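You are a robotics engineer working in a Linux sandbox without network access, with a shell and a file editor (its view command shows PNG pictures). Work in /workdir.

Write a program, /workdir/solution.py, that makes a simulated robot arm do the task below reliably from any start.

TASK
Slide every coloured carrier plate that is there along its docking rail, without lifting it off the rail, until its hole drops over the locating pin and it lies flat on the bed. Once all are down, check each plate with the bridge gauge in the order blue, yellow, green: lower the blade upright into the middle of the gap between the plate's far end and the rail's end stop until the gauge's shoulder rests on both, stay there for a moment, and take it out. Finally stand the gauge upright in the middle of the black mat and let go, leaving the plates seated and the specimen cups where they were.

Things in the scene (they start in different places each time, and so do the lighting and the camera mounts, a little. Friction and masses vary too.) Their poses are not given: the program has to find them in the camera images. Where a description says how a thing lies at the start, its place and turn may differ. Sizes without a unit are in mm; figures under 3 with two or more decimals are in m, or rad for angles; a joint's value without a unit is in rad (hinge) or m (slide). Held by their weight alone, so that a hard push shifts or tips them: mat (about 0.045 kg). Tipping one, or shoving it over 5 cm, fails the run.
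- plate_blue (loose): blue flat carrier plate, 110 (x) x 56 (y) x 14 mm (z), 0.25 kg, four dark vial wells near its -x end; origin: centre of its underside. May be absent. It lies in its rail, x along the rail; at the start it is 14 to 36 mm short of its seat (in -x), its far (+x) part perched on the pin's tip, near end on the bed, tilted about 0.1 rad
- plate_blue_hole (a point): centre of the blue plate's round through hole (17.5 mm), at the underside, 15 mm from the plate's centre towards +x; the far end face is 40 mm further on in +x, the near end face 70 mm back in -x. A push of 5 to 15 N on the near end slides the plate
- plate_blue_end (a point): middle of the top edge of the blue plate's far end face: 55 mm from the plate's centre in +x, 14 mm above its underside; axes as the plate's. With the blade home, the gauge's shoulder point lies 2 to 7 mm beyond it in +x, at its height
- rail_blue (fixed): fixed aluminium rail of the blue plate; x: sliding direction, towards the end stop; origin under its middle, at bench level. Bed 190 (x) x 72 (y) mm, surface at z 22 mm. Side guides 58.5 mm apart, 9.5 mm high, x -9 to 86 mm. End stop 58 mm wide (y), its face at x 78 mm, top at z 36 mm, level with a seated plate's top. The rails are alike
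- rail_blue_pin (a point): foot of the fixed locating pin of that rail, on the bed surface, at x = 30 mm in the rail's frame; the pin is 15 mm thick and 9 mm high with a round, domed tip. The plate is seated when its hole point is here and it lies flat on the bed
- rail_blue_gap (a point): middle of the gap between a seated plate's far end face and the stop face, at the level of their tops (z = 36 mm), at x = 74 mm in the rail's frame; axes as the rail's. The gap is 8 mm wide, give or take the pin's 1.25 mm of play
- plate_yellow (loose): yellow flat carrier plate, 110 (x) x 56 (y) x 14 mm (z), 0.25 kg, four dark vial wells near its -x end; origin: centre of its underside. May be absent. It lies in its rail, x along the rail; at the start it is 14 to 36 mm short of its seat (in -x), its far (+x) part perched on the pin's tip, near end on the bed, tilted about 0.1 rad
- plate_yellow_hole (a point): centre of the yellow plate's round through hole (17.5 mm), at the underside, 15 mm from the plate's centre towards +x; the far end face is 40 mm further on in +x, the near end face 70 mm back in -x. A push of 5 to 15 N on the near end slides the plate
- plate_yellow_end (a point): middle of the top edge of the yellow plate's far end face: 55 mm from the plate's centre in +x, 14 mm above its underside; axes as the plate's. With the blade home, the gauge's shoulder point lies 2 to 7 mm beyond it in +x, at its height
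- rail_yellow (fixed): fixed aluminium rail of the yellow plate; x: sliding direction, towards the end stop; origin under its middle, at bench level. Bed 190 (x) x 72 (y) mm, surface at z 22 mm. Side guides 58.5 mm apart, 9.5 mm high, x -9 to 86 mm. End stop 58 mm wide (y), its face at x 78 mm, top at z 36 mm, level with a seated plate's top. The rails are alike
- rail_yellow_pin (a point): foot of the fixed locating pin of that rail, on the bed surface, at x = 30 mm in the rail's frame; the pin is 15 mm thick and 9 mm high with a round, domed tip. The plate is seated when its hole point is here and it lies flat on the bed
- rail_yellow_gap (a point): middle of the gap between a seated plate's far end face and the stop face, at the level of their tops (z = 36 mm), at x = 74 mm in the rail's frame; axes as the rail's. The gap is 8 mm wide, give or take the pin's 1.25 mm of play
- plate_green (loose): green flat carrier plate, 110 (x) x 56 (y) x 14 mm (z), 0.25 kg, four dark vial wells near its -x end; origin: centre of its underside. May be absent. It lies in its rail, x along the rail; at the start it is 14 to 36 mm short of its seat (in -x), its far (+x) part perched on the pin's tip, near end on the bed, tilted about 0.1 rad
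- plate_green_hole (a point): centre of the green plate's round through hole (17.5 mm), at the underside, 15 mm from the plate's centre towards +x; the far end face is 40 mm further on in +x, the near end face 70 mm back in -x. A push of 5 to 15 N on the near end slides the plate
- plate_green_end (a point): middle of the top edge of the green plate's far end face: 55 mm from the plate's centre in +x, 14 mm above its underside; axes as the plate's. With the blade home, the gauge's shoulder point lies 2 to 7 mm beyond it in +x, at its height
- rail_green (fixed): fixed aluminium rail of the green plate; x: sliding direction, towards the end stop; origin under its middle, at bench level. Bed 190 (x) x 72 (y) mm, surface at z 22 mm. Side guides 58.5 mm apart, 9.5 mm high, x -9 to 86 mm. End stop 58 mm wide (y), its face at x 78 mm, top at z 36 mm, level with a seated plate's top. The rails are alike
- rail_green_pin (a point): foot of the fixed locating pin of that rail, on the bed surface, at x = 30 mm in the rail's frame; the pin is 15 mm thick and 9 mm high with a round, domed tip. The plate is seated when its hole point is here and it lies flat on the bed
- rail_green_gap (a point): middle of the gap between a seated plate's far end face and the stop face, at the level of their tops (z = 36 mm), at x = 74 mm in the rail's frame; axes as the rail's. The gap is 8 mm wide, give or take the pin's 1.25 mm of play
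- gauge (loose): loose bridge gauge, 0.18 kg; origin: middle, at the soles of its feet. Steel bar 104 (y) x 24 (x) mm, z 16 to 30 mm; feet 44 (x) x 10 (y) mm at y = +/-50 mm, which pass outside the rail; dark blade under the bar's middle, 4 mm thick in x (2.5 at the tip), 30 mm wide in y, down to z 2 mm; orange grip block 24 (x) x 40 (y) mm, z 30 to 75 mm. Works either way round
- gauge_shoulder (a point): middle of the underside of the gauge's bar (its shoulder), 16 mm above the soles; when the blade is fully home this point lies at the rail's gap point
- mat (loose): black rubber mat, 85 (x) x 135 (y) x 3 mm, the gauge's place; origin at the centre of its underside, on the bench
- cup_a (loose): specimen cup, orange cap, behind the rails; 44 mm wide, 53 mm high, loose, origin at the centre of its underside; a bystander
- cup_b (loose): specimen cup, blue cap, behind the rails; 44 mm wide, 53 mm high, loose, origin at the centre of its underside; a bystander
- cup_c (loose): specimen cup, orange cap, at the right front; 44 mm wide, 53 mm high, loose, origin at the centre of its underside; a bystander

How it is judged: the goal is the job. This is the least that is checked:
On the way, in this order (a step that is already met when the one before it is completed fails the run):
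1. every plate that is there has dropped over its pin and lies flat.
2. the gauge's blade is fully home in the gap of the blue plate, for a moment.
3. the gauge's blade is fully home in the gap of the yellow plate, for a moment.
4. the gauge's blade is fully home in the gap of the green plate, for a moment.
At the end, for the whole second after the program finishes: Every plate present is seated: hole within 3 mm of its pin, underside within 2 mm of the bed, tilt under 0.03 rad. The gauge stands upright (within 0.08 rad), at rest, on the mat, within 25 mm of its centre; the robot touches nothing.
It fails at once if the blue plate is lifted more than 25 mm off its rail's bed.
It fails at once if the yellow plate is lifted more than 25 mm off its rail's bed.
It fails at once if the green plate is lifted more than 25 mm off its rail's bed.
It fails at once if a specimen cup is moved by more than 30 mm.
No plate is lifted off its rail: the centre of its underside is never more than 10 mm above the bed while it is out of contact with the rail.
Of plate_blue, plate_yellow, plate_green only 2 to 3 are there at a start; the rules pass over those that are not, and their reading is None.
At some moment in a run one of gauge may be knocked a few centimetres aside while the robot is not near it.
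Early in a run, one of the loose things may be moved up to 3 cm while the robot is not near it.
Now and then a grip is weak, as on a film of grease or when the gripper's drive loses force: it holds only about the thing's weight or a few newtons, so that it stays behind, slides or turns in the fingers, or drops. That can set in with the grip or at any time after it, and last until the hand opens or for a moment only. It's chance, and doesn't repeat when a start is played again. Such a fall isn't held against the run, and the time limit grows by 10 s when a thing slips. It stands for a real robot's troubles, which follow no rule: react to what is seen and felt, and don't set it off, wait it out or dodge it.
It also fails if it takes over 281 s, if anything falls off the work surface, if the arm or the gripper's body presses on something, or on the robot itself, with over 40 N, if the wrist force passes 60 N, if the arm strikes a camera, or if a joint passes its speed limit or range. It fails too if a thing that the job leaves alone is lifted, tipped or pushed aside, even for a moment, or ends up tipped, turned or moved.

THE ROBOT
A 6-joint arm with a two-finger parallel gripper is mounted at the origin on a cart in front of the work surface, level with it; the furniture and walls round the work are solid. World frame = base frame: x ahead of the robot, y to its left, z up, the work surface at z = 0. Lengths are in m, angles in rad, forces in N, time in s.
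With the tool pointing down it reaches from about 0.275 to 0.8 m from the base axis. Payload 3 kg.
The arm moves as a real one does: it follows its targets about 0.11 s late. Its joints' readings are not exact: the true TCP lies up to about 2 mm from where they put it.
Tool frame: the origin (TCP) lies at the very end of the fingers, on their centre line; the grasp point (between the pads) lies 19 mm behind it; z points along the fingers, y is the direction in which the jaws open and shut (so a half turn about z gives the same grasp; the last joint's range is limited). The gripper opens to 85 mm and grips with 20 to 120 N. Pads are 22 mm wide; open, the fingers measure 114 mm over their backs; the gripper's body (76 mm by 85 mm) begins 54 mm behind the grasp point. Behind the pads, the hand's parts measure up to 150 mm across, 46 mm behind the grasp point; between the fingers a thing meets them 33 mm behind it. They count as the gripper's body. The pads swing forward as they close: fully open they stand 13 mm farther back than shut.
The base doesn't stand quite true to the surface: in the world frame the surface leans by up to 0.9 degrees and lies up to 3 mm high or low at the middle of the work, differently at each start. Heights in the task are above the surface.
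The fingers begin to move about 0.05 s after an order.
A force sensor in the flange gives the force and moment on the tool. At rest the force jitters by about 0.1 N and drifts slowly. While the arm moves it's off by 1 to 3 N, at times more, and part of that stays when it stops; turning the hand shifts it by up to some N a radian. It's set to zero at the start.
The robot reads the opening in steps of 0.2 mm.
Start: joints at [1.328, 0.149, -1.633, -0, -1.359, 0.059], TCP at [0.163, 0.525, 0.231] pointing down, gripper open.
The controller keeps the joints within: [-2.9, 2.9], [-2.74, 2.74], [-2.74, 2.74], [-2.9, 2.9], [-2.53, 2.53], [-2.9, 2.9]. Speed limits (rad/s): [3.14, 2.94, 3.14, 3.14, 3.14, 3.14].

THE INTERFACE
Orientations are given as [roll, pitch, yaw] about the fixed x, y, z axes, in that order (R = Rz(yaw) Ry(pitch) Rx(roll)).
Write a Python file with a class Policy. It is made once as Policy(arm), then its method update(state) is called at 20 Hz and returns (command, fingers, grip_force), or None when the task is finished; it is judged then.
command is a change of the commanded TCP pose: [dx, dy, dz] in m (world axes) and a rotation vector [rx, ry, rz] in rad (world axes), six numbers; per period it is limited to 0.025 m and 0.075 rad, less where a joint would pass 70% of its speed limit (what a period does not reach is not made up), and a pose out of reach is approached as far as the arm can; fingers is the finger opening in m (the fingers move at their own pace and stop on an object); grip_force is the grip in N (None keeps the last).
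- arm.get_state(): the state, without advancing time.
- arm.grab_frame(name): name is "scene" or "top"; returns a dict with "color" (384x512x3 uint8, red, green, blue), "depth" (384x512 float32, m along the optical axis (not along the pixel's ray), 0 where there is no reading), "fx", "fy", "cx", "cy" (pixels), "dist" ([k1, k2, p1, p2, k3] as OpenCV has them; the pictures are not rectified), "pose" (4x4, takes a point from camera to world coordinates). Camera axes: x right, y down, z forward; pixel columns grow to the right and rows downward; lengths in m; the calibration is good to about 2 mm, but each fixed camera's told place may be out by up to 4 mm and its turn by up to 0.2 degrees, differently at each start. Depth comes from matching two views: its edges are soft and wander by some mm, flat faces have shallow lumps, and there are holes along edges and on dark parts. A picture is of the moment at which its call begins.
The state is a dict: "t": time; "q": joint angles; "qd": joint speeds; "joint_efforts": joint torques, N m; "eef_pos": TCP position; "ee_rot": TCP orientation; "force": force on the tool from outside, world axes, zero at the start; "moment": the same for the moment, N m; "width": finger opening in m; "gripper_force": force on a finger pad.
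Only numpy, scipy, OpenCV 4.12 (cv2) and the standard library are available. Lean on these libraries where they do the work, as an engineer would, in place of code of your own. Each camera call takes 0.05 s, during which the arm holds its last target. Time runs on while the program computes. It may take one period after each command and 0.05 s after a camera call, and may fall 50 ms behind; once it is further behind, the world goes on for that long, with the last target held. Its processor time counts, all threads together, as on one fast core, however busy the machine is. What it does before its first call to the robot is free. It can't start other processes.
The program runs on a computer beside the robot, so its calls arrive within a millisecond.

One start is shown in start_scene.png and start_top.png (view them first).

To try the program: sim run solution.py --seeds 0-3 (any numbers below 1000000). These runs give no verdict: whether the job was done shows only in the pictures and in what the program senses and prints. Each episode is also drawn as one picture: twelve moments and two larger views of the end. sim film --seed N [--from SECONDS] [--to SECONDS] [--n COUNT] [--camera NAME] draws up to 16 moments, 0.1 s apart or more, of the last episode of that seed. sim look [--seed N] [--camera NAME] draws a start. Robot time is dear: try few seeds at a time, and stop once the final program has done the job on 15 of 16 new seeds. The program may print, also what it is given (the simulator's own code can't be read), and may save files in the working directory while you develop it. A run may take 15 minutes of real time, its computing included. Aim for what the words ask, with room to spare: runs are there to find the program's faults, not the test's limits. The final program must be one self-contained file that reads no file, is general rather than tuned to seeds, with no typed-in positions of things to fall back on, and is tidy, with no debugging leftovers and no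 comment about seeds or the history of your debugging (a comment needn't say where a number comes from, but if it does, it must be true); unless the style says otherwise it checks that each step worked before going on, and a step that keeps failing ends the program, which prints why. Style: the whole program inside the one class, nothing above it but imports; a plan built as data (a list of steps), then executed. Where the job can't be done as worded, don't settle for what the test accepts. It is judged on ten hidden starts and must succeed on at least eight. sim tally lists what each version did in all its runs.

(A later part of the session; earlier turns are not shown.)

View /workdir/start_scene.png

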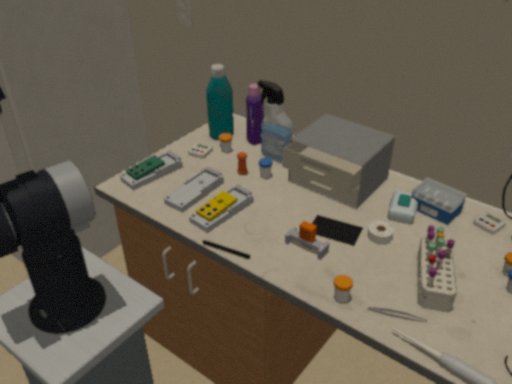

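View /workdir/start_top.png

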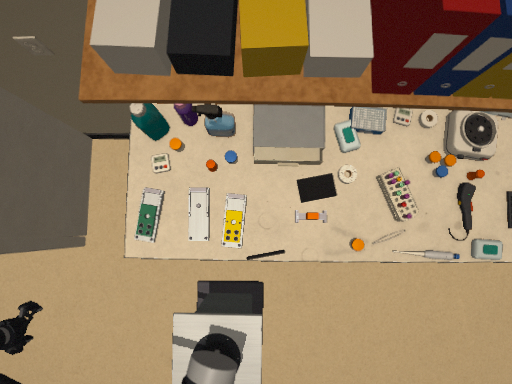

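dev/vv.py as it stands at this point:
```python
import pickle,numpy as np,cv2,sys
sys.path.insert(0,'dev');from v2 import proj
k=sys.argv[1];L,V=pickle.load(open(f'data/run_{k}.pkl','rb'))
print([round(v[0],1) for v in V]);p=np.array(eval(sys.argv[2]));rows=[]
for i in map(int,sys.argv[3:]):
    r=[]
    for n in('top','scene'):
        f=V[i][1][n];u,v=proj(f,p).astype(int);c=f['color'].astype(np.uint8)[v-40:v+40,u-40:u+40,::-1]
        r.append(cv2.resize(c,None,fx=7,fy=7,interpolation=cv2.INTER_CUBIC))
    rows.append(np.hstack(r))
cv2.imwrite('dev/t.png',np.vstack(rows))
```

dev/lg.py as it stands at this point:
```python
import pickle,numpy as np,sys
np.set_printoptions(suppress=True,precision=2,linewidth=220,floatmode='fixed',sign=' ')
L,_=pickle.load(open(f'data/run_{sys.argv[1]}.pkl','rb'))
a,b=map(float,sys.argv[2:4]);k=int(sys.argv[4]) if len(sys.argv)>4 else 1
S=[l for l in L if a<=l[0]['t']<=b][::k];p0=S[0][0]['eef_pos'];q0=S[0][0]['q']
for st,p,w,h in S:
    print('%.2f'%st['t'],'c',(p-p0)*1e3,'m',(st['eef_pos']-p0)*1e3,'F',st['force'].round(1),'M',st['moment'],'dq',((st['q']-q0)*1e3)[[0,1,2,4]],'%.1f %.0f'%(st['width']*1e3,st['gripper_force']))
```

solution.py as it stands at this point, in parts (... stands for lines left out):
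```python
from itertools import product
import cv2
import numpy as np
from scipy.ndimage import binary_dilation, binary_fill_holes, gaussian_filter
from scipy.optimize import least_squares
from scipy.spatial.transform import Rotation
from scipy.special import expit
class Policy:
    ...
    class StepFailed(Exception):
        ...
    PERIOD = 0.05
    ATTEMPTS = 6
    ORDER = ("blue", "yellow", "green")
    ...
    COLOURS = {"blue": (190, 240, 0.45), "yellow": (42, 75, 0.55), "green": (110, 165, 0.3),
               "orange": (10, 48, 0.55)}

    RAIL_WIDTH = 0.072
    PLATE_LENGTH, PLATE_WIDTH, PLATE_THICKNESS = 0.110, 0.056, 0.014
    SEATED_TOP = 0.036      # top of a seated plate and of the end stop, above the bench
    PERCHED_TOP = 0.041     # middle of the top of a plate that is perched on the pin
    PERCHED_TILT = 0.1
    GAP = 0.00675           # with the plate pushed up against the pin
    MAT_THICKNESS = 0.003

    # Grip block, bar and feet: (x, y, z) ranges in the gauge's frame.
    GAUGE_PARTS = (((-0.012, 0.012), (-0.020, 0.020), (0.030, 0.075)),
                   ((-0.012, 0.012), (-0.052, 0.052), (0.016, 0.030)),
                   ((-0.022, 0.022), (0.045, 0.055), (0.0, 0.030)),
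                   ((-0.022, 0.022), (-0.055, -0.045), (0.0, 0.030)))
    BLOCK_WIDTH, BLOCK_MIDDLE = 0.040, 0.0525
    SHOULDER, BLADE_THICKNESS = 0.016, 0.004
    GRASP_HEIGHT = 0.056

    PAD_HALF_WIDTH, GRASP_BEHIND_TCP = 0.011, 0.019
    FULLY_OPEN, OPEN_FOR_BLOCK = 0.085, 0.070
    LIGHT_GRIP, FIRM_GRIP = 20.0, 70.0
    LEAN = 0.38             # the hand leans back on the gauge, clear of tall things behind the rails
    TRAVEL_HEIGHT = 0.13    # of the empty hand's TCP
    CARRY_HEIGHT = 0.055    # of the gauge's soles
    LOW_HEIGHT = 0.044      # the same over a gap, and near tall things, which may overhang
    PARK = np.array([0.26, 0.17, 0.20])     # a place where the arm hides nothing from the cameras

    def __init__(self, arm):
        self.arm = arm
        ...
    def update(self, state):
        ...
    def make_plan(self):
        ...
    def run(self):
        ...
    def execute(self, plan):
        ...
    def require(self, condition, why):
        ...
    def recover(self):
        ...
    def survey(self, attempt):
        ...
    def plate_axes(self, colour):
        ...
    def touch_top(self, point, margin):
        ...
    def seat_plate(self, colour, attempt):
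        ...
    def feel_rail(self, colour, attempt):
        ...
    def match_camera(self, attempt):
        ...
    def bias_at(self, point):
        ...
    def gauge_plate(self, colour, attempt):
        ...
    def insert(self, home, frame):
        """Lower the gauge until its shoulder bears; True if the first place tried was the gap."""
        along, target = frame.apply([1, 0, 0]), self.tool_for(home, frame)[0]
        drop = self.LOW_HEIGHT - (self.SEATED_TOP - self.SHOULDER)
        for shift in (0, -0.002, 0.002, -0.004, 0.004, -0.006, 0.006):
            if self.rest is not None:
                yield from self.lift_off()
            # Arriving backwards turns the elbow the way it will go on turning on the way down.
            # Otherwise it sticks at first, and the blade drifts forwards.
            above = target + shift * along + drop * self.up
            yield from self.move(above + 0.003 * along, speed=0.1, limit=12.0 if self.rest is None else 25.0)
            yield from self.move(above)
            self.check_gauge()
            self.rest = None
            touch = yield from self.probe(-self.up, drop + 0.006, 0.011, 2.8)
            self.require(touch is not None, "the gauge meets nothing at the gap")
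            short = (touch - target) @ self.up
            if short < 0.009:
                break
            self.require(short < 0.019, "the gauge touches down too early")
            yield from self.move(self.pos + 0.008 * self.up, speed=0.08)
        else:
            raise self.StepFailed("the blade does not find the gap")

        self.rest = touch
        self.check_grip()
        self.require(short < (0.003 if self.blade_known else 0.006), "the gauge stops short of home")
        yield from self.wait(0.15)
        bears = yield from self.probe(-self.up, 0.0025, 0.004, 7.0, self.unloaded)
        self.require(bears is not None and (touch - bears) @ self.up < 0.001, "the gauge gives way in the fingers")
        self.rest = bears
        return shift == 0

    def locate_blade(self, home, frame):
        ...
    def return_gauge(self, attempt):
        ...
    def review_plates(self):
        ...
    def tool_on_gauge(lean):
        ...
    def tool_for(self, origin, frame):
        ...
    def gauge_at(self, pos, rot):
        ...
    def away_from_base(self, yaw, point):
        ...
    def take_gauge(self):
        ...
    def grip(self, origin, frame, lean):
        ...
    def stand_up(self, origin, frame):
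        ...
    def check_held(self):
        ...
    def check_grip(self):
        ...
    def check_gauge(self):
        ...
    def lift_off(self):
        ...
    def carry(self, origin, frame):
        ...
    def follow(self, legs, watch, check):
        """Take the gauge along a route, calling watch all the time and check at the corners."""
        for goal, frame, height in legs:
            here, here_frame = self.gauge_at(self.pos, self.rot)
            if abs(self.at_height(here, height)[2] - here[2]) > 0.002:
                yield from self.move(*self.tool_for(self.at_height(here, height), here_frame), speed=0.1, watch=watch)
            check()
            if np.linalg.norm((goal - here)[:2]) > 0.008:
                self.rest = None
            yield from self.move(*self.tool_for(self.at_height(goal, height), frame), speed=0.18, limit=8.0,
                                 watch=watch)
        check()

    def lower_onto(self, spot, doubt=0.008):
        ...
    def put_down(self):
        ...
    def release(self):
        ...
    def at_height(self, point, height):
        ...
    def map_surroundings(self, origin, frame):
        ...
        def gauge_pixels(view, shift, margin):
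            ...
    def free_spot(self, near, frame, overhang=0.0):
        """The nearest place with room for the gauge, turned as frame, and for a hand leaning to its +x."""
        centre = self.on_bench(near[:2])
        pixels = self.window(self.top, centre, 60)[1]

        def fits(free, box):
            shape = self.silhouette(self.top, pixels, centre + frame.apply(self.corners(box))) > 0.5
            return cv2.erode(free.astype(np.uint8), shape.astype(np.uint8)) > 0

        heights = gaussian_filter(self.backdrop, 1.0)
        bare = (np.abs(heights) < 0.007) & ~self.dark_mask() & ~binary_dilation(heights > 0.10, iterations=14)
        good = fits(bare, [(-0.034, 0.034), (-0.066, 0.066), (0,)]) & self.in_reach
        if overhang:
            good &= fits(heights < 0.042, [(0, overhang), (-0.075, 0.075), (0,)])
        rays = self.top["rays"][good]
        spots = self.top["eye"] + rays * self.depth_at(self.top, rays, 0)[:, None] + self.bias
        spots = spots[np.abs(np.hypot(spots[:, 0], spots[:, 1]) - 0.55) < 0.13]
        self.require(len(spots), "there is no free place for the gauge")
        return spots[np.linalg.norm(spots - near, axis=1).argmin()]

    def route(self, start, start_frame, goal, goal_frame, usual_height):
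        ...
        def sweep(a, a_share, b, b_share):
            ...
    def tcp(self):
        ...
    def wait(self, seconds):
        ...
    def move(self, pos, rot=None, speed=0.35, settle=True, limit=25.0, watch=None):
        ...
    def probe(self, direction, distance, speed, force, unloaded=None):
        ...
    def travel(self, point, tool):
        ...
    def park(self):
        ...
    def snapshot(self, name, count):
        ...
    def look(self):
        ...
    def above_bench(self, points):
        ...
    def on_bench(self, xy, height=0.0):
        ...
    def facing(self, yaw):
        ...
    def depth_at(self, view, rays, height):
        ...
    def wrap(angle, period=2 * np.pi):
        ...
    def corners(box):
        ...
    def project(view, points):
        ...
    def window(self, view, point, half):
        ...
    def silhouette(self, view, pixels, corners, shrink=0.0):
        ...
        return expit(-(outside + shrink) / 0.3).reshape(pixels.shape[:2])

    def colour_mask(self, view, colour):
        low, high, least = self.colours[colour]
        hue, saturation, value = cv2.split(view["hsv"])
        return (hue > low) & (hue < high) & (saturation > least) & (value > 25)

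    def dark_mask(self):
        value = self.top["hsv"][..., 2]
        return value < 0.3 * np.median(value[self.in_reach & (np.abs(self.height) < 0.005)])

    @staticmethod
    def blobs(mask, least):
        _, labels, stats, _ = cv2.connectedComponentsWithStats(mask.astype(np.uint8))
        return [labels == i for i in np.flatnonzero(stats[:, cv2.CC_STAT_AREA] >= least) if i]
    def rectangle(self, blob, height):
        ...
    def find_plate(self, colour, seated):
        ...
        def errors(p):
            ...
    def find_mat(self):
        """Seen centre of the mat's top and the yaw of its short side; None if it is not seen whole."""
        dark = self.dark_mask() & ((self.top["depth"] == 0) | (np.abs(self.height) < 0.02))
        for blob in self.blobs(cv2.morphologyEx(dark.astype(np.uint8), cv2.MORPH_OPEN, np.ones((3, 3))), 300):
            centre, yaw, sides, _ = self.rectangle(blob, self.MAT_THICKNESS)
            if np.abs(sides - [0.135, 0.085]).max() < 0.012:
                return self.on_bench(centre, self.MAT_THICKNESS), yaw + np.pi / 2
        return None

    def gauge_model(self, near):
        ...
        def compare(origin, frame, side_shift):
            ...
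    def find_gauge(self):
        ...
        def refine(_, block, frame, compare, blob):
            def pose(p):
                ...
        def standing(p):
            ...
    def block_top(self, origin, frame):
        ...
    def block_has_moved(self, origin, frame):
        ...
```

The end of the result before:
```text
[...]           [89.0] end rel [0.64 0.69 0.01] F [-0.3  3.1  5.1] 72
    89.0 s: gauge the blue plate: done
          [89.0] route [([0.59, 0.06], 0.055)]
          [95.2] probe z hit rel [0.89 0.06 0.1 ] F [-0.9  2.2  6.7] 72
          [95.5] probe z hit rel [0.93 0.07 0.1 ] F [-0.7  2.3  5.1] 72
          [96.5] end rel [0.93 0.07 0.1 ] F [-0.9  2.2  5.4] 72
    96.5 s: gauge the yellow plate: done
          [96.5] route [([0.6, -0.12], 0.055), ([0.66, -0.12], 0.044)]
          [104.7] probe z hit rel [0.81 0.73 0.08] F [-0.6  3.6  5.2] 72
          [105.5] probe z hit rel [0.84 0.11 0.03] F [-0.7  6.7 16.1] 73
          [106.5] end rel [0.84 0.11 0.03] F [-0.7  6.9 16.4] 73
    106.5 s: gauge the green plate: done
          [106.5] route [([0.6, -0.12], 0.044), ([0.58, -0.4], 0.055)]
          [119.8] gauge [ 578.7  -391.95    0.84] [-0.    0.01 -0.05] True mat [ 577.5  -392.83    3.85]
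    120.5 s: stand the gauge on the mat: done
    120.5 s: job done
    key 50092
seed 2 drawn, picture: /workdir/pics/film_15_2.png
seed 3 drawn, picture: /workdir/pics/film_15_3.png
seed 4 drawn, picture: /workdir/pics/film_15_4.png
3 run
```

```bash
cd /workdir; python3 - <<'E'
s=open('solution.py').read()
a='''            above = target + shift * along + drop * self.up
'''
assert a in s
s=s.replace(a,'''            above = target + (shift - self.NUDGE) * along + drop * self.up
''')
s=s.replace('''    TRAVEL_HEIGHT = 0.13 ''','''    NUDGE = 0.0005          # the arm gives this far forwards when the gauge's shoulder bears
    TRAVEL_HEIGHT = 0.13 ''')
open('solution.py','w').write(s)
E
cat > dev/drop.py <<'E'

_Dev=Policy
class Policy(_Dev):
    until=None; n=0; t0=None
    def update(s,st):
        r=super().update(st)
        if r is not None and s.until is None and s.t0 is not None and st['t']>s.t0: s.until=st['t']+.3; s.note('FORCED DROP',st['eef_pos'])
        if r is not None and s.until is not None and st['t']<s.until: r=(r[0],.06,r[2])
        return r
    def carry(s,o,f):
        s.n+=1
        if MODE=='first' and s.n==1: s.t0=s.state['t']+4.0
        if MODE=='between' and s.n==2: s.t0=s.state['t']+2.4
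        if MODE=='plate' and s.n==1:
            yield from super().carry(o-f.apply([.03,0,0]),f); s.t0=s.state['t']
            for _ in range(20):
                yield
                s.check_grip()
        yield from super().carry(o,f)
E
for m in plate:6 first:7 between:8; do (cat solution.py dev/tail.py dev/drop.py; echo "MODE='${m%:*}'") > dev/drop_${m%:*}.py; sim run dev/drop_${m%:*}.py --seeds ${m#*:} | grep -v "probe z\|plate: done\|sides: done"; done
```

```text
seed 6: ran (69.82 s, 2.72 s of it while the program computed)
  peaks (forces smoothed over 0.04 s; joint_speed as a share of its limit): {'wrist_N': 24.34, 'joint_speed': 0.29}
  printed:
    0.5 s: find the plates: done
          [63.8] green dyaw 0.036 felt-seen [ 2.23  0.37 -0.67]
          [63.8] yellow dyaw 0.000 felt-seen [ 0.75 -0.68 -0.74]
          [63.8] blue dyaw -0.000 felt-seen [ 0.84 -0.38 -1.02]
    64.3 s: match the camera to the seated plates: done
          [64.3] gauge [ 434.41 -279.06    3.92] [-0.01  0.   -1.64] True mat None
    64.3 s: gauge the blue plate: the mat is not seen
          [64.3] gauge [ 434.41 -279.08    3.92] [-0.01  0.   -1.63] True mat None
    64.3 s: gauge the blue plate: the mat is not seen
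          [64.3] gauge [ 434.4  -279.07    3.92] [-0.01  0.   -1.62] True mat None
    64.3 s: gauge the blue plate: the mat is not seen
          [64.3] gauge [ 434.41 -279.08    3.92] [-0.01  0.   -1.6 ] True mat None
    64.3 s: gauge the blue plate: the mat is not seen
          [64.3] gauge [ 434.42 -279.06    3.92] [-0.01  0.   -1.63] True mat None
    64.3 s: gauge the blue plate: the mat is not seen
          [64.3] gauge [ 434.42 -279.07    3.92] [-0.01  0.   -1.61] True mat None
    64.3 s: gauge the blue plate: the mat is not seen
    Stopped: could not gauge the blue plate in 6 attempts.
    key 48626
seed 6 drawn, picture: /workdir/pics/film_16_6.png
1 run
seed 7: ran (142.62 s, 2.77 s of it while the program computed)
  peaks (forces smoothed over 0.04 s; joint_speed as a share of its limit): {'wrist_N': 20.73, 'joint_speed': 0.69}
  printed:
    0.5 s: find the plates: done
          [45.8] yellow dyaw 0.013 felt-seen [ 0.27 -1.28 -2.99]
          [45.8] green dyaw 0.002 felt-seen [ 0.31 -3.29 -3.5 ]
    46.2 s: match the camera to the seated plates: done
          [46.2] gauge [ 357.33 -347.58   -0.46] [ 0.01 -0.01  0.31] True mat [ 538.44 -458.37    3.13]
          [54.1] route [([0.53, 0.02], 0.055)]
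          [58.2] FORCED DROP [ 0.48 -0.1   0.1 ]
          [58.3] end rel [ -63.85 -104.11   37.72] F [-0.5 -2.   0.4] 0
    58.3 s: gauge the yellow plate: the gauge has left the fingers
          [58.5] route [([0.49, -0.09], 0.075)]
    58.6 s: while recovering: the gauge has left the fingers
          [62.2] gauge [526.81 -69.7   30.04] [2.49 1.54 2.6 ] False mat [ 538.51 -458.29    3.13]
    63.1 s: the gauge is not upright; standing it up
          [69.6] end rel [ 37.91 -93.19 -50.65] F [ 0.4 -3.  -0.5] 19
    69.6 s: gauge the yellow plate: the grip has lost force
          [74.0] gauge [526.79 -71.28  28.41] [2.33 1.54 2.43] False mat [ 538.5  -458.66    3.13]
    74.9 s: the gauge is not upright; standing it up
          [95.7] gauge [503.86 -81.54   4.38] [ 0.01  0.01 -1.7 ] True mat [ 538.57 -458.38    3.13]
          [103.7] route [([0.53, 0.02], 0.055)]
          [114.7] probe x hit rel [ 1.05 -0.48  2.54] F [-7.5 -2.9 -3. ] 71
          [120.0] end rel [ 1.   -0.96  0.03] F [-5.3 -2.6 14.3] 72
          [120.0] route [([0.63, -0.27], 0.055)]
          [129.2] end rel [ 0.44 -1.19  0.22] F [-2.2 -1.5  8.1] 72
          [129.2] route [([0.54, -0.46], 0.055)]
          [140.7] gauge [ 542.2  -458.49    0.17] [ 0.01 -0.01  0.21] True mat [ 538.51 -458.29    3.13]
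    141.3 s: stand the gauge on the mat: done
    141.3 s: job done
    key 47932
seed 7 drawn, picture: /workdir/pics/film_17_7.png
1 run
seed 8: ran (165.75 s, 2.3 s of it while the program computed)
  peaks (forces smoothed over 0.04 s; joint_speed as a share of its limit): {'wrist_N': 39.19, 'joint_speed': 0.41}
  printed:
    0.5 s: find the plates: done
          [65.0] blue dyaw 0.038 felt-seen [ 2.32  0.44 -2.91]
          [65.0] green dyaw 0.005 felt-seen [ 2.5  -1.3  -2.71]
          [65.0] yellow dyaw 0.008 felt-seen [ 2.78 -2.01 -2.6 ]
    65.4 s: match the camera to the seated plates: done
          [65.4] gauge [ 434.81 -308.33    2.94] [-0.    0.01  0.08] True mat [ 567.54 -396.49    5.2 ]
          [73.6] route [([0.54, 0.23], 0.055)]
          [86.5] probe x hit rel [2.93 1.47 4.76] F [-8.2  4.2 -4.1] 70
          [91.8] end rel [0.18 0.61 0.  ] F [-2.9  4.1  5.3] 72
          [91.8] route [([0.64, -0.23], 0.044)]
          [94.3] FORCED DROP [0.56 0.18 0.08]
          [94.4] end rel [-136.27  378.83   24.64] F [-1.8  4.5 -2.2] 0
    94.4 s: gauge the yellow plate: the gauge has left the fingers
          [94.6] route [([0.56, 0.13], 0.075)]
    94.7 s: while recovering: the gauge has left the fingers
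          [98.2] gauge [555.8  137.1    1.91] [-0.    0.01  0.07] True mat [ 567.54 -396.49    5.2 ]
          [104.5] route [([0.64, -0.23], 0.044)]
          [117.1] probe x none rel [8.24 0.52 5.48] F [-2.9  5.6 -3.3] 73
          [117.1] end rel [8.24 0.52 5.48] F [-2.9  5.6 -3.3] 73
    117.1 s: gauge the yellow plate: the gauge turns in the fingers
          [122.4] gauge [ 639.86 -223.23   21.65] [-0.    0.01 -0.15] True mat [ 567.54 -396.49    5.2 ]
          [129.5] route [([0.64, -0.23], 0.044)]
          [138.0] probe x hit rel [2.6  0.29 4.93] F [-6.5  5.9 -4.1] 71
          [143.3] end rel [0.29 0.72 0.01] F [-2.2  6.1  3.8] 72
          [143.3] route [([0.6, -0.06], 0.044)]
          [151.3] end rel [ 0.24  0.49 -0.03] F [-2.5  5.5  5.3] 72
          [151.3] route [([0.57, -0.4], 0.055)]
          [163.8] gauge [ 569.04 -395.28    2.19] [0.   0.01 0.22] True mat [ 567.54 -396.49    5.2 ]
    164.4 s: stand the gauge on the mat: done
    164.4 s: job done
    key 46881
seed 8 drawn, picture: /workdir/pics/film_18_8.png
1 run
```

```bash
cd /workdir; python3 dev/vv.py 48626 .55,-.38,.0 0; python3 dev/lg.py 47932 68.3 69.8 2 | cut -c1-8,50-; python3 dev/lg.py 46881 113 117.2 3;  sim film --seed 7 --from 58 --to 94 --n 16
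```

View /workdir/dev/t.png

```text
[0.0, 63.8, 64.3, 64.3, 64.3, 64.3, 64.3, 64.3]
68.33 c  F [ 0.00 -2.50 -1.00] M [-0.05 -0.24  0.00] dq [ 0.00  0.00  0.00  0.00] 69.9 0
68.43 c  F [-0.20 -2.50 -0.60] M [-0.05 -0.24  0.00] dq [ 0.00 -0.00  0.00  0.14] 69.9 0
68.53 c  F [ 0.10 -2.50 -0.20] M [-0.06 -0.24 -0.01] dq [-0.00 -0.00 -0.00  0.20] 69.9 0
68.63 c  F [ 0.10 -2.40 -0.50] M [-0.05 -0.24 -0.01] dq [ 0.00  0.00 -0.00  0.20] 64.2 0
68.73 c  F [ 0.20 -2.60 -0.70] M [-0.06 -0.24 -0.00] dq [ 0.00  0.00 -0.01  0.21] 49.5 0
68.83 c  F [-0.20 -2.60  3.00] M [-0.22  0.05  0.02] dq [-0.00 -0.03  0.02  0.14] 39.4 25
68.93 c  F [-0.20 -2.70  2.60] M [-0.26  0.07  0.04] dq [ 0.00 -0.03  0.02  0.13] 39.4 25
69.03 c  F [-0.10 -2.30  2.70] M [-0.23  0.08  0.01] dq [-0.00 -0.03  0.02  0.13] 39.4 25
69.13 c  F [-0.10 -2.40  2.50] M [-0.20  0.07  0.00] dq [-0.01 -0.03  0.03  0.13] 39.4 25
69.23 c  F [ 0.40 -0.20  8.90] M [ 0.24  0.54 -0.24] dq [-0.52 -0.11  0.09  0.01] 38.3 74
69.33 c  F [ 0.10 -0.20  9.30] M [ 0.24  0.54 -0.23] dq [-0.66 -0.10  0.08  0.01] 38.3 74
69.43 c  F [ 0.30 -0.00  9.20] M [ 0.24  0.56 -0.23] dq [-0.68 -0.10  0.08  0.01] 38.3 74
69.53 c  F [-0.00 -2.80  0.30] M [-0.08 -0.08 -0.04] dq [-0.77  0.01 -0.01  0.16] 38.3 73
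69.63 c  F [ 0.40 -3.00 -0.50] M [-0.11 -0.26 -0.04] dq [-0.73  0.00 -0.00  0.20] 39.6 19
69.73 c  F [ 0.40 -3.00 -0.80] M [-0.10 -0.24 -0.03] dq [-0.73  0.00 -0.01  0.20] 39.6 17
113.03 c [-0.38 -0.40  0.00] m [ 0.00  0.00  0.00] F [-2.50  5.90  5.00] M [ 0.10  0.00 -0.04] dq [ 0.00  0.00  0.00  0.00] 39.2 74
113.18 c [-0.38 -0.40  0.00] m [ 0.36 -0.15 -0.05] F [-2.10  5.80  3.20] M [ 0.18  0.07 -0.02] dq [ 0.01  0.33 -0.02  1.62] 39.2 74
113.33 c [-0.38 -0.40 -0.60] m [ 0.36 -0.15 -0.05] F [-2.20  5.70  3.00] M [ 0.17  0.08 -0.02] dq [ 0.01  0.32 -0.02  1.62] 39.2 74
113.48 c [-0.38 -0.40 -1.20] m [ 0.36 -0.15 -0.06] F [-2.10  5.50  3.20] M [ 0.18  0.08 -0.01] dq [ 0.00  0.33 -0.03  1.62] 39.2 74
113.63 c [-0.39 -0.40 -1.80] m [ 0.37 -0.15 -0.05] F [-2.30  5.60  3.20] M [ 0.18  0.08 -0.01] dq [ 0.01  0.32 -0.02  1.62] 39.2 74
113.78 c [-0.39 -0.40 -2.40] m [ 0.37 -0.15 -0.05] F [-1.80  5.70  2.50] M [ 0.19 -0.01 -0.02] dq [ 0.01  0.33 -0.02  1.64] 39.2 74
113.93 c [-0.25 -0.39  0.30] m [ 0.30 -0.15 -0.36] F [-1.30  5.90  5.00] M [ 0.05 -0.21 -0.06] dq [-0.01  0.82  0.01  1.70] 39.2 74
114.08 c [ 0.94 -0.32  3.62] m [ 0.29 -0.14 -0.37] F [-1.20  6.00  3.70] M [ 0.02 -0.18 -0.08] dq [-0.00  0.83  0.01  1.69] 39.2 74
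114.23 c [ 1.40 -0.29  4.92] m [-1.25  0.53 -0.99] F [-0.60  4.90  4.20] M [-0.12 -0.34 -0.06] dq [-0.00  0.82  0.03 -3.99] 39.2 75
114.38 c [ 1.40 -0.29  4.92] m [-2.02  0.87 -1.31] F [-0.70  5.50  4.40] M [-0.13 -0.30 -0.07] dq [-0.00  0.82  0.03 -6.79] 39.2 75
114.53 c [ 1.40 -0.29  4.92] m [-2.08  0.90 -1.34] F [-0.30  5.70  4.70] M [-0.12 -0.32 -0.08] dq [ 0.00  0.82  0.03 -7.05] 39.2 75
114.68 c [ 1.40 -0.29  4.92] m [-2.08  0.90 -1.34] F [-0.30  5.70  4.60] M [-0.13 -0.31 -0.07] dq [ 0.00  0.82  0.03 -7.05] 39.2 75
114.83 c [ 1.40 -0.29  4.92] m [-2.08  0.90 -1.33] F [-0.40  5.80  4.60] M [-0.14 -0.32 -0.08] dq [ 0.00  0.82  0.03 -7.05] 39.2 75
114.98 c [ 1.40 -0.29  4.92] m [-2.08  0.90 -1.34] F [-0.30  5.70  4.70] M [-0.14 -0.33 -0.07] dq [-0.00  0.82  0.03 -7.05] 39.2 75
115.13 c [ 1.40 -0.29  4.92] m [-2.09  0.90 -1.34] F [-0.50  5.70  4.40] M [-0.14 -0.32 -0.07] dq [-0.00  0.82  0.03 -7.05] 39.2 75
115.28 c [ 1.40 -0.29  4.92] m [-2.08  0.90 -1.33] F [-0.30  5.70  4.60] M [-0.14 -0.32 -0.07] dq [ 0.00  0.82  0.03 -7.05] 39.2 75
115.43 c [ 1.40 -0.29  4.92] m [-2.09  0.90 -1.34] F [-0.20  5.60  4.50] M [-0.13 -0.32 -0.07] dq [-0.00  0.82  0.03 -7.05] 39.2 75
115.58 c [ 2.14 -0.40  4.91] m [-2.09  0.90 -1.34] F [-0.30  5.60  4.60] M [-0.14 -0.33 -0.08] dq [ 0.00  0.82  0.03 -7.05] 39.2 75
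115.73 c [ 2.89 -0.50  4.91] m [-2.14  0.94 -1.32] F [-0.90  5.80  0.20] M [-0.09  0.08 -0.06] dq [ 0.00  0.89  0.29 -7.69] 39.2 74
115.88 c [ 3.63 -0.60  4.90] m [-1.07  0.72  0.41] F [-1.20  4.60 -2.70] M [ 0.07  0.35 -0.04] dq [  0.00   0.93   4.46 -12.04] 39.2 74
116.03 c [ 4.37 -0.70  4.90] m [ 2.12 -0.32  3.67] F [-2.90  5.30 -3.80] M [ 0.08  0.54 -0.04] dq [ -0.00   0.94  10.64 -12.58] 39.2 74
116.18 c [ 5.12 -0.81  4.89] m [ 3.56 -1.28  5.51] F [-1.90  5.90 -1.90] M [ 0.12  0.56 -0.06] dq [ -0.00   0.94  14.22 -13.93] 39.2 74
116.33 c [ 5.86 -0.91  4.89] m [ 5.04 -1.91  6.67] F [-2.70  5.90 -4.20] M [ 0.09  0.51 -0.06] dq [  0.00   1.74  17.34 -13.92] 39.2 73
116.48 c [ 6.60 -1.01  4.88] m [ 5.44 -2.15  5.79] F [-1.10  5.80 -3.30] M [ 0.07  0.42 -0.05] dq [  0.00   4.84  19.86 -14.92] 39.2 73
116.63 c [ 7.34 -1.11  4.88] m [ 5.99 -2.40  5.43] F [-2.70  5.30 -3.10] M [ 0.12  0.53 -0.04] dq [  0.00   7.05  22.14 -15.62] 39.2 73
116.78 c [ 8.09 -1.21  4.88] m [ 6.80 -2.50  5.42] F [-3.00  4.70 -3.20] M [ 0.05  0.55 -0.06] dq [  0.31   8.82  24.46 -16.04] 39.2 73
116.93 c [ 8.34 -1.25  4.87] m [ 7.95 -1.51  5.41] F [-2.40  5.40 -3.30] M [ 0.05  0.55 -0.08] dq [  2.23  10.51  26.70 -16.51] 39.2 73
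117.08 c [ 8.34 -1.25  4.87] m [ 8.39 -1.08  5.38] F [-2.90  5.60 -3.30] M [ 0.05  0.54 -0.07] dq [  3.04  11.17  27.51 -16.65] 39.2 73
picture: /workdir/pics/part_3_7.png
```

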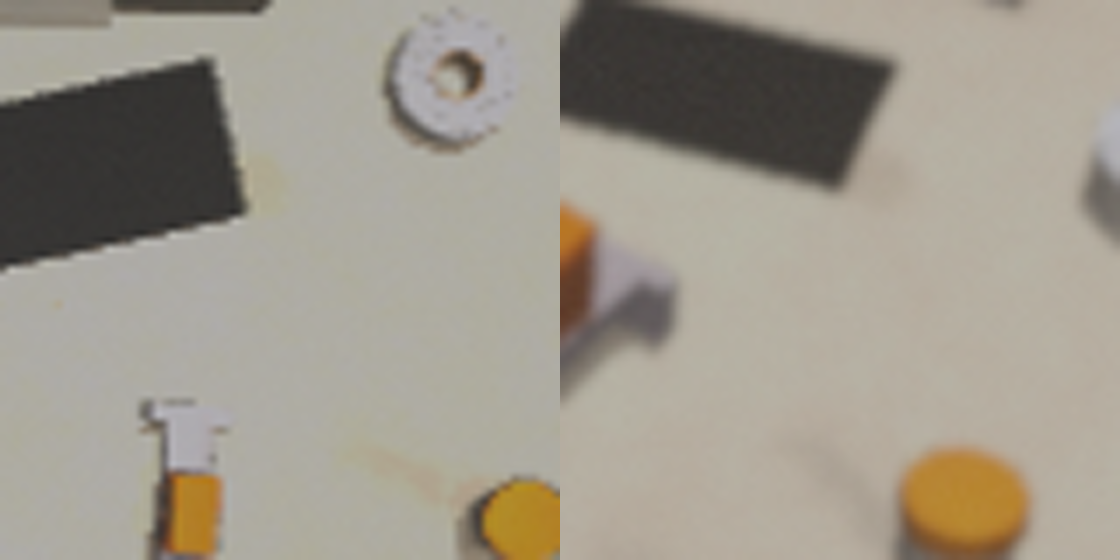

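View /workdir/pics/part_3_7.png

```bash
cd /workdir; python3 - <<'E'
s=open('solution.py').read()
def rep(a,b):
    global s
    assert s.count(a)==1,(s.count(a),a)
    s=s.replace(a,b)
rep('''    def dark_mask(self):
        value = self.top["hsv"][..., 2]
        return value < 0.3 * np.median''','''    def dark_mask(self, share):
        """Top pixels with less than a share of the bench's brightness."""
        value = self.top["hsv"][..., 2]
        return value < share * np.median''')
rep('~self.dark_mask()','~self.dark_mask(0.45)')
rep('''        dark = self.dark_mask() & ((self.top["depth"] == 0) | (np.abs(self.height) < 0.02))
        for blob in self.blobs(cv2.morphologyEx(dark.astype(np.uint8), cv2.MORPH_OPEN, np.ones((3, 3))), 300):
            centre, yaw, sides, _ = self.rectangle(blob, self.MAT_THICKNESS)
            if np.abs(sides - [0.135, 0.085]).max() < 0.012:
                return self.on_bench(centre, self.MAT_THICKNESS), yaw + np.pi / 2
        return None
''','''        low = (self.top["depth"] == 0) | (np.abs(self.height) < 0.02)
        found = []
        for share in (0.2, 0.3, 0.4, 0.5, 0.6):     # haze lightens the mat, and shadows may adjoin it
            dark = cv2.morphologyEx((self.dark_mask(share) & low).astype(np.uint8), cv2.MORPH_OPEN, np.ones((3, 3)))
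            for blob in self.blobs(dark, 300):
                centre, yaw, sides, _ = self.rectangle(blob, self.MAT_THICKNESS)
                error = np.abs(sides - self.MAT_SIZE).max()
                if error < 0.012 and np.linalg.norm(centre) < 0.85:
                    found.append((error, self.on_bench(centre, self.MAT_THICKNESS), yaw + np.pi / 2))
        return min(found, key=lambda mat: mat[0])[1:] if found else None
''')
rep("    MAT_THICKNESS = 0.003\n","    MAT_SIZE, MAT_THICKNESS = (0.135, 0.085), 0.003\n")
rep("speed=0.18, limit=8.0","speed=0.14, limit=8.0")
open('solution.py','w').write(s)
E
cat > dev/cap2.py <<'E'
import numpy as np, pickle
class Policy:
    def __init__(s, arm): s.arm=arm
    def update(s, st):
        fr={n:[s.arm.grab_frame(n) for _ in range(k)] for n,k in (('top',4),('scene',2))}
        k='%d'%round(fr['top'][0]['pose'][0,3]*1e5)
        pickle.dump((st,fr),open('/workdir/data/c_%s.pkl'%k,'wb')); print('key',k)
E
sim run dev/cap2.py --seeds 9-38 | grep -o "^seed [0-9]*\|key [0-9]*" | paste - - | awk '{print $2,$4}' > dev/keys.txt
cat > dev/t3.py <<'E'
import sys,pickle,time,numpy as np,cv2;sys.path.insert(0,'.')
np.set_printoptions(suppress=True,precision=3)
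from solution import Policy
class A:
    def __init__(s,fr): s.fr=fr;s.i=0
    def grab_frame(s,n): s.i+=1; return s.fr[n][s.i%len(s.fr[n])]
ims=[]
for line in open('dev/keys.txt'):
    s,k=line.split()
    st,fr=pickle.load(open(f'data/c_{k}.pkl','rb'))
    p=Policy(A(fr));p.look();p.bias=np.zeros(3)
    pl={c:p.find_plate(c,False) for c in p.ORDER}
    im=cv2.resize(p.top['color'].astype(np.uint8)[125:275,115:395,::-1],None,fx=1.3,fy=1.3)
    def mark(P,col): cv2.circle(im,tuple(((p.project(p.top,P)[0]-[115,125])*1.3).astype(int).tolist()),4,col,-1)
    o=[]
    for c,v in pl.items():
        if v:
            mark(v[0]+p.facing(v[1]).apply([.04,0,0]),(255,0,255));u,w=p.project(p.top,v[0]+p.facing(v[1]).apply([.04,0.012,0]))[0].round().astype(int)
            h=p.top['hsv'][w,u];o.append('%s(%.2f,%.2f,%.2f h%.0f s%.2f)'%(c[0],*v[0][:2],v[1],h[0],h[1]))
    try:
        g,f,u=p.find_gauge();p.map_surroundings(g,f);mark(g+f.apply([0,.04,.03]),(0,0,255));mark(p.mat[0],(0,255,0))
        mf=p.gauge_model(g+[0,0,.05]);p.backdrop=None;mf=p.gauge_model(g+[0,0,.05])(g,f,p.side_shift)[1]
        print(s,*o,'G',g[:2],u,'%.2f h%.0f'%(mf,p.colours['orange'][1]-8),p.side_shift[:2],'M',p.mat[0][:2])
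    except Exception as e: print(s,*o,'FAIL',e)
    cv2.putText(im,s,(2,15),0,.6,(0,0,255),2);ims.append(im)
cv2.imwrite('dev/t.png',np.vstack([np.hstack(ims[i:i+5]) for i in range(0,30,5)]))
E
OMP_NUM_THREADS=1 python3 dev/t3.py
```

View /workdir/dev/t.png

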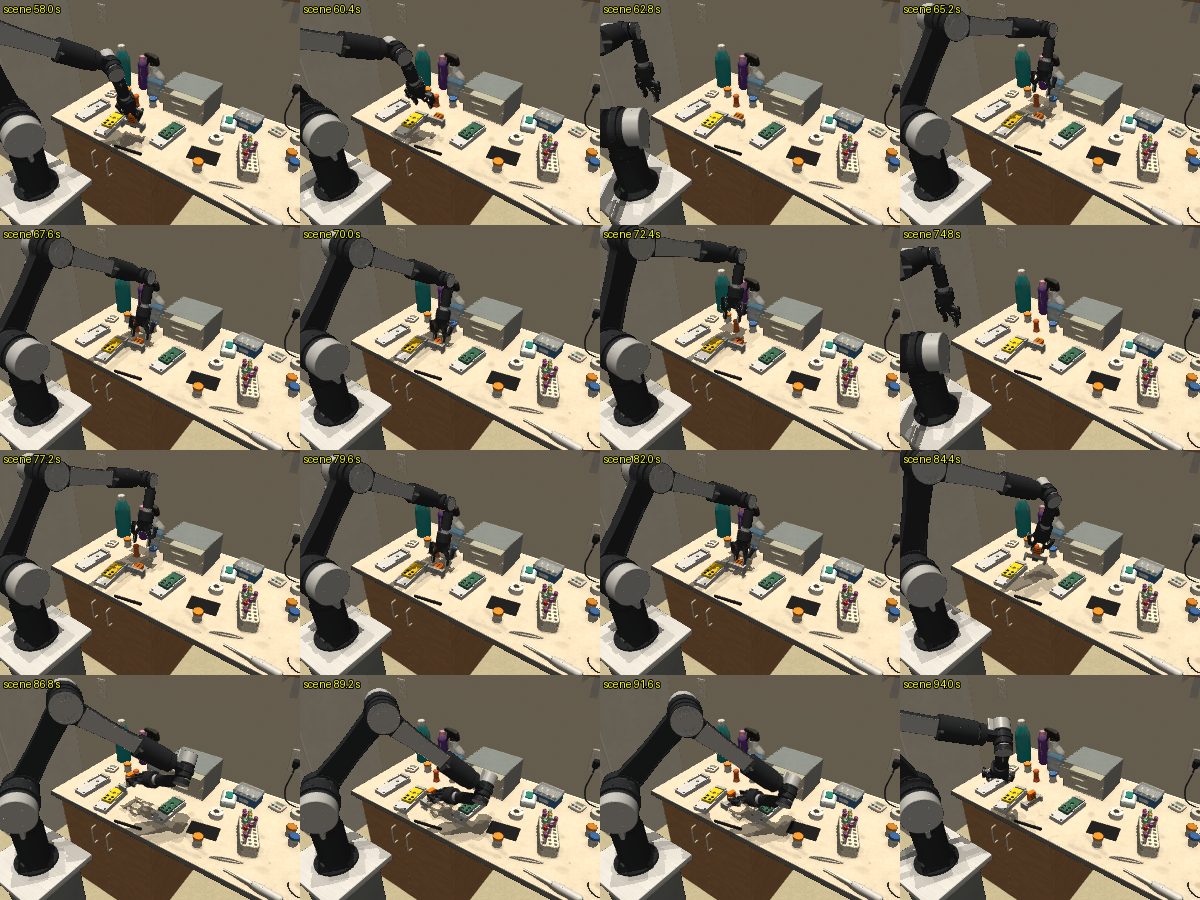

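```text
9 b(0.53,-0.13,0.08 h213 s0.77) y(0.51,0.01,-0.17 h55 s1.00) g(0.51,0.12,-0.18 h147 s0.51) G [ 0.42  -0.277] True 0.17 h40 [-0.001  0.006] M [ 0.45  -0.442]
10 b(0.51,0.11,0.01 h217 s0.54) g(0.49,0.29,0.07 h128 s0.32) G [ 0.486 -0.242] True 0.13 h29 [0.012 0.009] M [ 0.443 -0.442]
11 b(0.47,0.05,-0.12 h213 s0.76) y(0.50,-0.08,0.16 h50 s1.00) G [ 0.422 -0.407] True 0.26 h26 [-0.003 -0.003] M [ 0.575 -0.314]
12 b(0.53,0.11,-0.06 h212 s0.77) y(0.51,-0.03,0.14 h60 s1.00) g(0.54,-0.17,-0.15 h144 s0.50) G [ 0.524 -0.419] True 0.31 h38 [ 0.004 -0.004] M [ 0.492 -0.302]
13 b(0.51,0.24,-0.15 h219 s0.56) y(0.48,-0.15,0.15 h55 s0.91) G [ 0.526 -0.448] True 0.20 h30 [0.001 0.001] M [ 0.54  -0.293]
14 b(0.46,0.03,0.05 h213 s0.73) y(0.50,0.19,-0.01 h49 s1.00) g(0.55,-0.23,0.05 h138 s0.46) G [ 0.46  -0.346] True 0.16 h31 [0.003 0.003] M [ 0.527 -0.465]
15 b(0.43,0.14,0.01 h216 s0.56) y(0.52,-0.09,-0.01 h60 s0.70) G [ 0.448 -0.392] True 0.27 h42 [ 0.    -0.005] M [ 0.605 -0.316]
16 b(0.55,0.10,0.05 h214 s0.78) y(0.47,-0.01,-0.17 h61 s1.00) g(0.49,-0.12,-0.12 h142 s0.53) G [ 0.419 -0.31 ] True 0.13 h37 [0.006 0.006] M [ 0.582 -0.379]
17 y(0.53,-0.11,0.09 h55 s1.00) G [ 0.501 -0.393] True 0.17 h28 [0.011 0.003] M [ 0.624 -0.288]
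18 y(0.47,0.05,-0.01 h53 s1.00) g(0.52,-0.09,0.15 h143 s0.49) G [ 0.413 -0.425] True 0.17 h29 [ 0.007 -0.004] M [ 0.576 -0.295]
19 y(0.53,0.03,-0.07 h52 s1.00) g(0.54,-0.16,-0.05 h139 s0.40) G [ 0.423 -0.368] True 0.16 h33 [-0.006 -0.004] M [ 0.527 -0.358]
20 b(0.50,-0.18,-0.04 h214 s0.73) y(0.48,-0.03,0.07 h47 s1.00) G [ 0.413 -0.337] True 0.21 h26 [0.002 0.003] M [ 0.577 -0.384]
21 b(0.46,0.14,0.02 h220 s0.52) g(0.55,-0.15,0.18 h135 s0.37) G [ 0.429 -0.271] True 0.19 h35 [-0.001  0.   ] M [ 0.509 -0.343]
22 b(0.46,0.04,-0.02 h212 s0.75) y(0.56,-0.11,-0.17 h60 s1.00) g(0.49,0.28,-0.01 h138 s0.49) G [ 0.469 -0.382] True 0.19 h44 [-0.003 -0.003] M [ 0.528 -0.485]
23 y(0.54,-0.02,0.08 h46 s1.00) g(0.54,-0.16,-0.16 h140 s0.48) G [ 0.464 -0.29 ] True 0.14 h25 [-0.006 -0.002] M [ 0.513 -0.444]
24 b(0.51,-0.06,0.03 h217 s0.61) y(0.54,-0.24,0.09 h59 s1.00) g(0.45,0.27,0.17 h146 s0.47) G [ 0.396 -0.407] True 0.14 h43 [-0.002 -0.005] M [ 0.513 -0.493]
25 b(0.59,-0.06,-0.18 h216 s0.52) g(0.53,-0.16,-0.04 h128 s0.35) G [ 0.439 -0.325] True 0.20 h26 [0.003 0.002] M [ 0.593 -0.311]
26 b(0.50,0.11,0.12 h216 s0.67) y(0.47,0.22,0.01 h60 s0.99) g(0.50,-0.13,0.17 h144 s0.41) G [ 0.428 -0.378] True 0.25 h36 [0.004 0.006] M [ 0.578 -0.381]
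27 b(0.50,0.09,0.15 h213 s0.79) y(0.56,-0.05,-0.07 h58 s1.00) g(0.48,0.22,0.14 h142 s0.50) G [ 0.435 -0.433] True 0.19 h31 [-0.015 -0.004] M [ 0.572 -0.367]
28 y(0.51,-0.05,0.01 h52 s1.00) g(0.46,0.13,0.11 h151 s0.55) G [ 0.477 -0.43 ] True 0.14 h33 [-0.001 -0.002] M [ 0.507 -0.307]
29 b(0.45,0.20,-0.14 h213 s0.75) g(0.52,-0.15,0.18 h139 s0.47) G [ 0.566 -0.316] True 0.11 h29 [ 0.014 -0.002] M [ 0.463 -0.442]
30 b(0.50,-0.08,0.11 h217 s0.62) y(0.50,0.16,-0.03 h49 s1.00) g(0.53,-0.19,0.15 h148 s0.44) G [ 0.399 -0.357] True 0.23 h28 [0.016 0.013] M [ 0.511 -0.38 ]
31 b(0.53,-0.01,0.06 h211 s0.78) y(0.55,-0.13,0.18 h62 s1.00) g(0.49,0.15,0.07 h143 s0.49) G [ 0.493 -0.362] True 0.15 h39 [0.004 0.004] M [ 0.628 -0.338]
32 b(0.52,0.24,0.05 h211 s0.80) y(0.52,-0.13,0.12 h60 s1.00) g(0.53,-0.01,0.04 h150 s0.53) G [ 0.428 -0.284] True 0.12 h44 [-0.008 -0.011] M [ 0.565 -0.27 ]
33 b(0.47,0.14,0.03 h213 s0.81) y(0.48,-0.08,-0.11 h59 s1.00) G [ 0.457 -0.32 ] True 0.15 h35 [ 0.    -0.005] M [ 0.577 -0.383]
34 b(0.53,-0.22,-0.02 h216 s0.47) G [ 0.41  -0.387] True 0.13 h34 [0.013 0.011] M [ 0.52  -0.383]
35 y(0.51,0.17,0.11 h62 s0.82) g(0.57,-0.16,0.19 h135 s0.33) G [ 0.478 -0.294] True 0.14 h29 [ 0.004 -0.004] M [ 0.548 -0.458]
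36 b(0.48,0.24,0.06 h214 s0.62) y(0.58,-0.05,-0.07 h61 s1.00) g(0.56,-0.22,0.05 h132 s0.40) G [ 0.43 -0.36] True 0.16 h40 [0.012 0.008] M [ 0.569 -0.395]
37 b(0.60,-0.07,-0.06 h210 s0.78) y(0.52,0.28,-0.12 h60 s1.00) G [ 0.554 -0.241] True 0.14 h40 [0.001 0.   ] M [ 0.505 -0.358]
38 b(0.52,-0.02,0.16 h216 s0.65) y(0.51,0.24,-0.00 h60 s1.00) g(0.56,-0.16,0.09 h138 s0.43) G [ 0.528 -0.454] True 0.25 h37 [-0.007 -0.009] M [ 0.524 -0.308]
```

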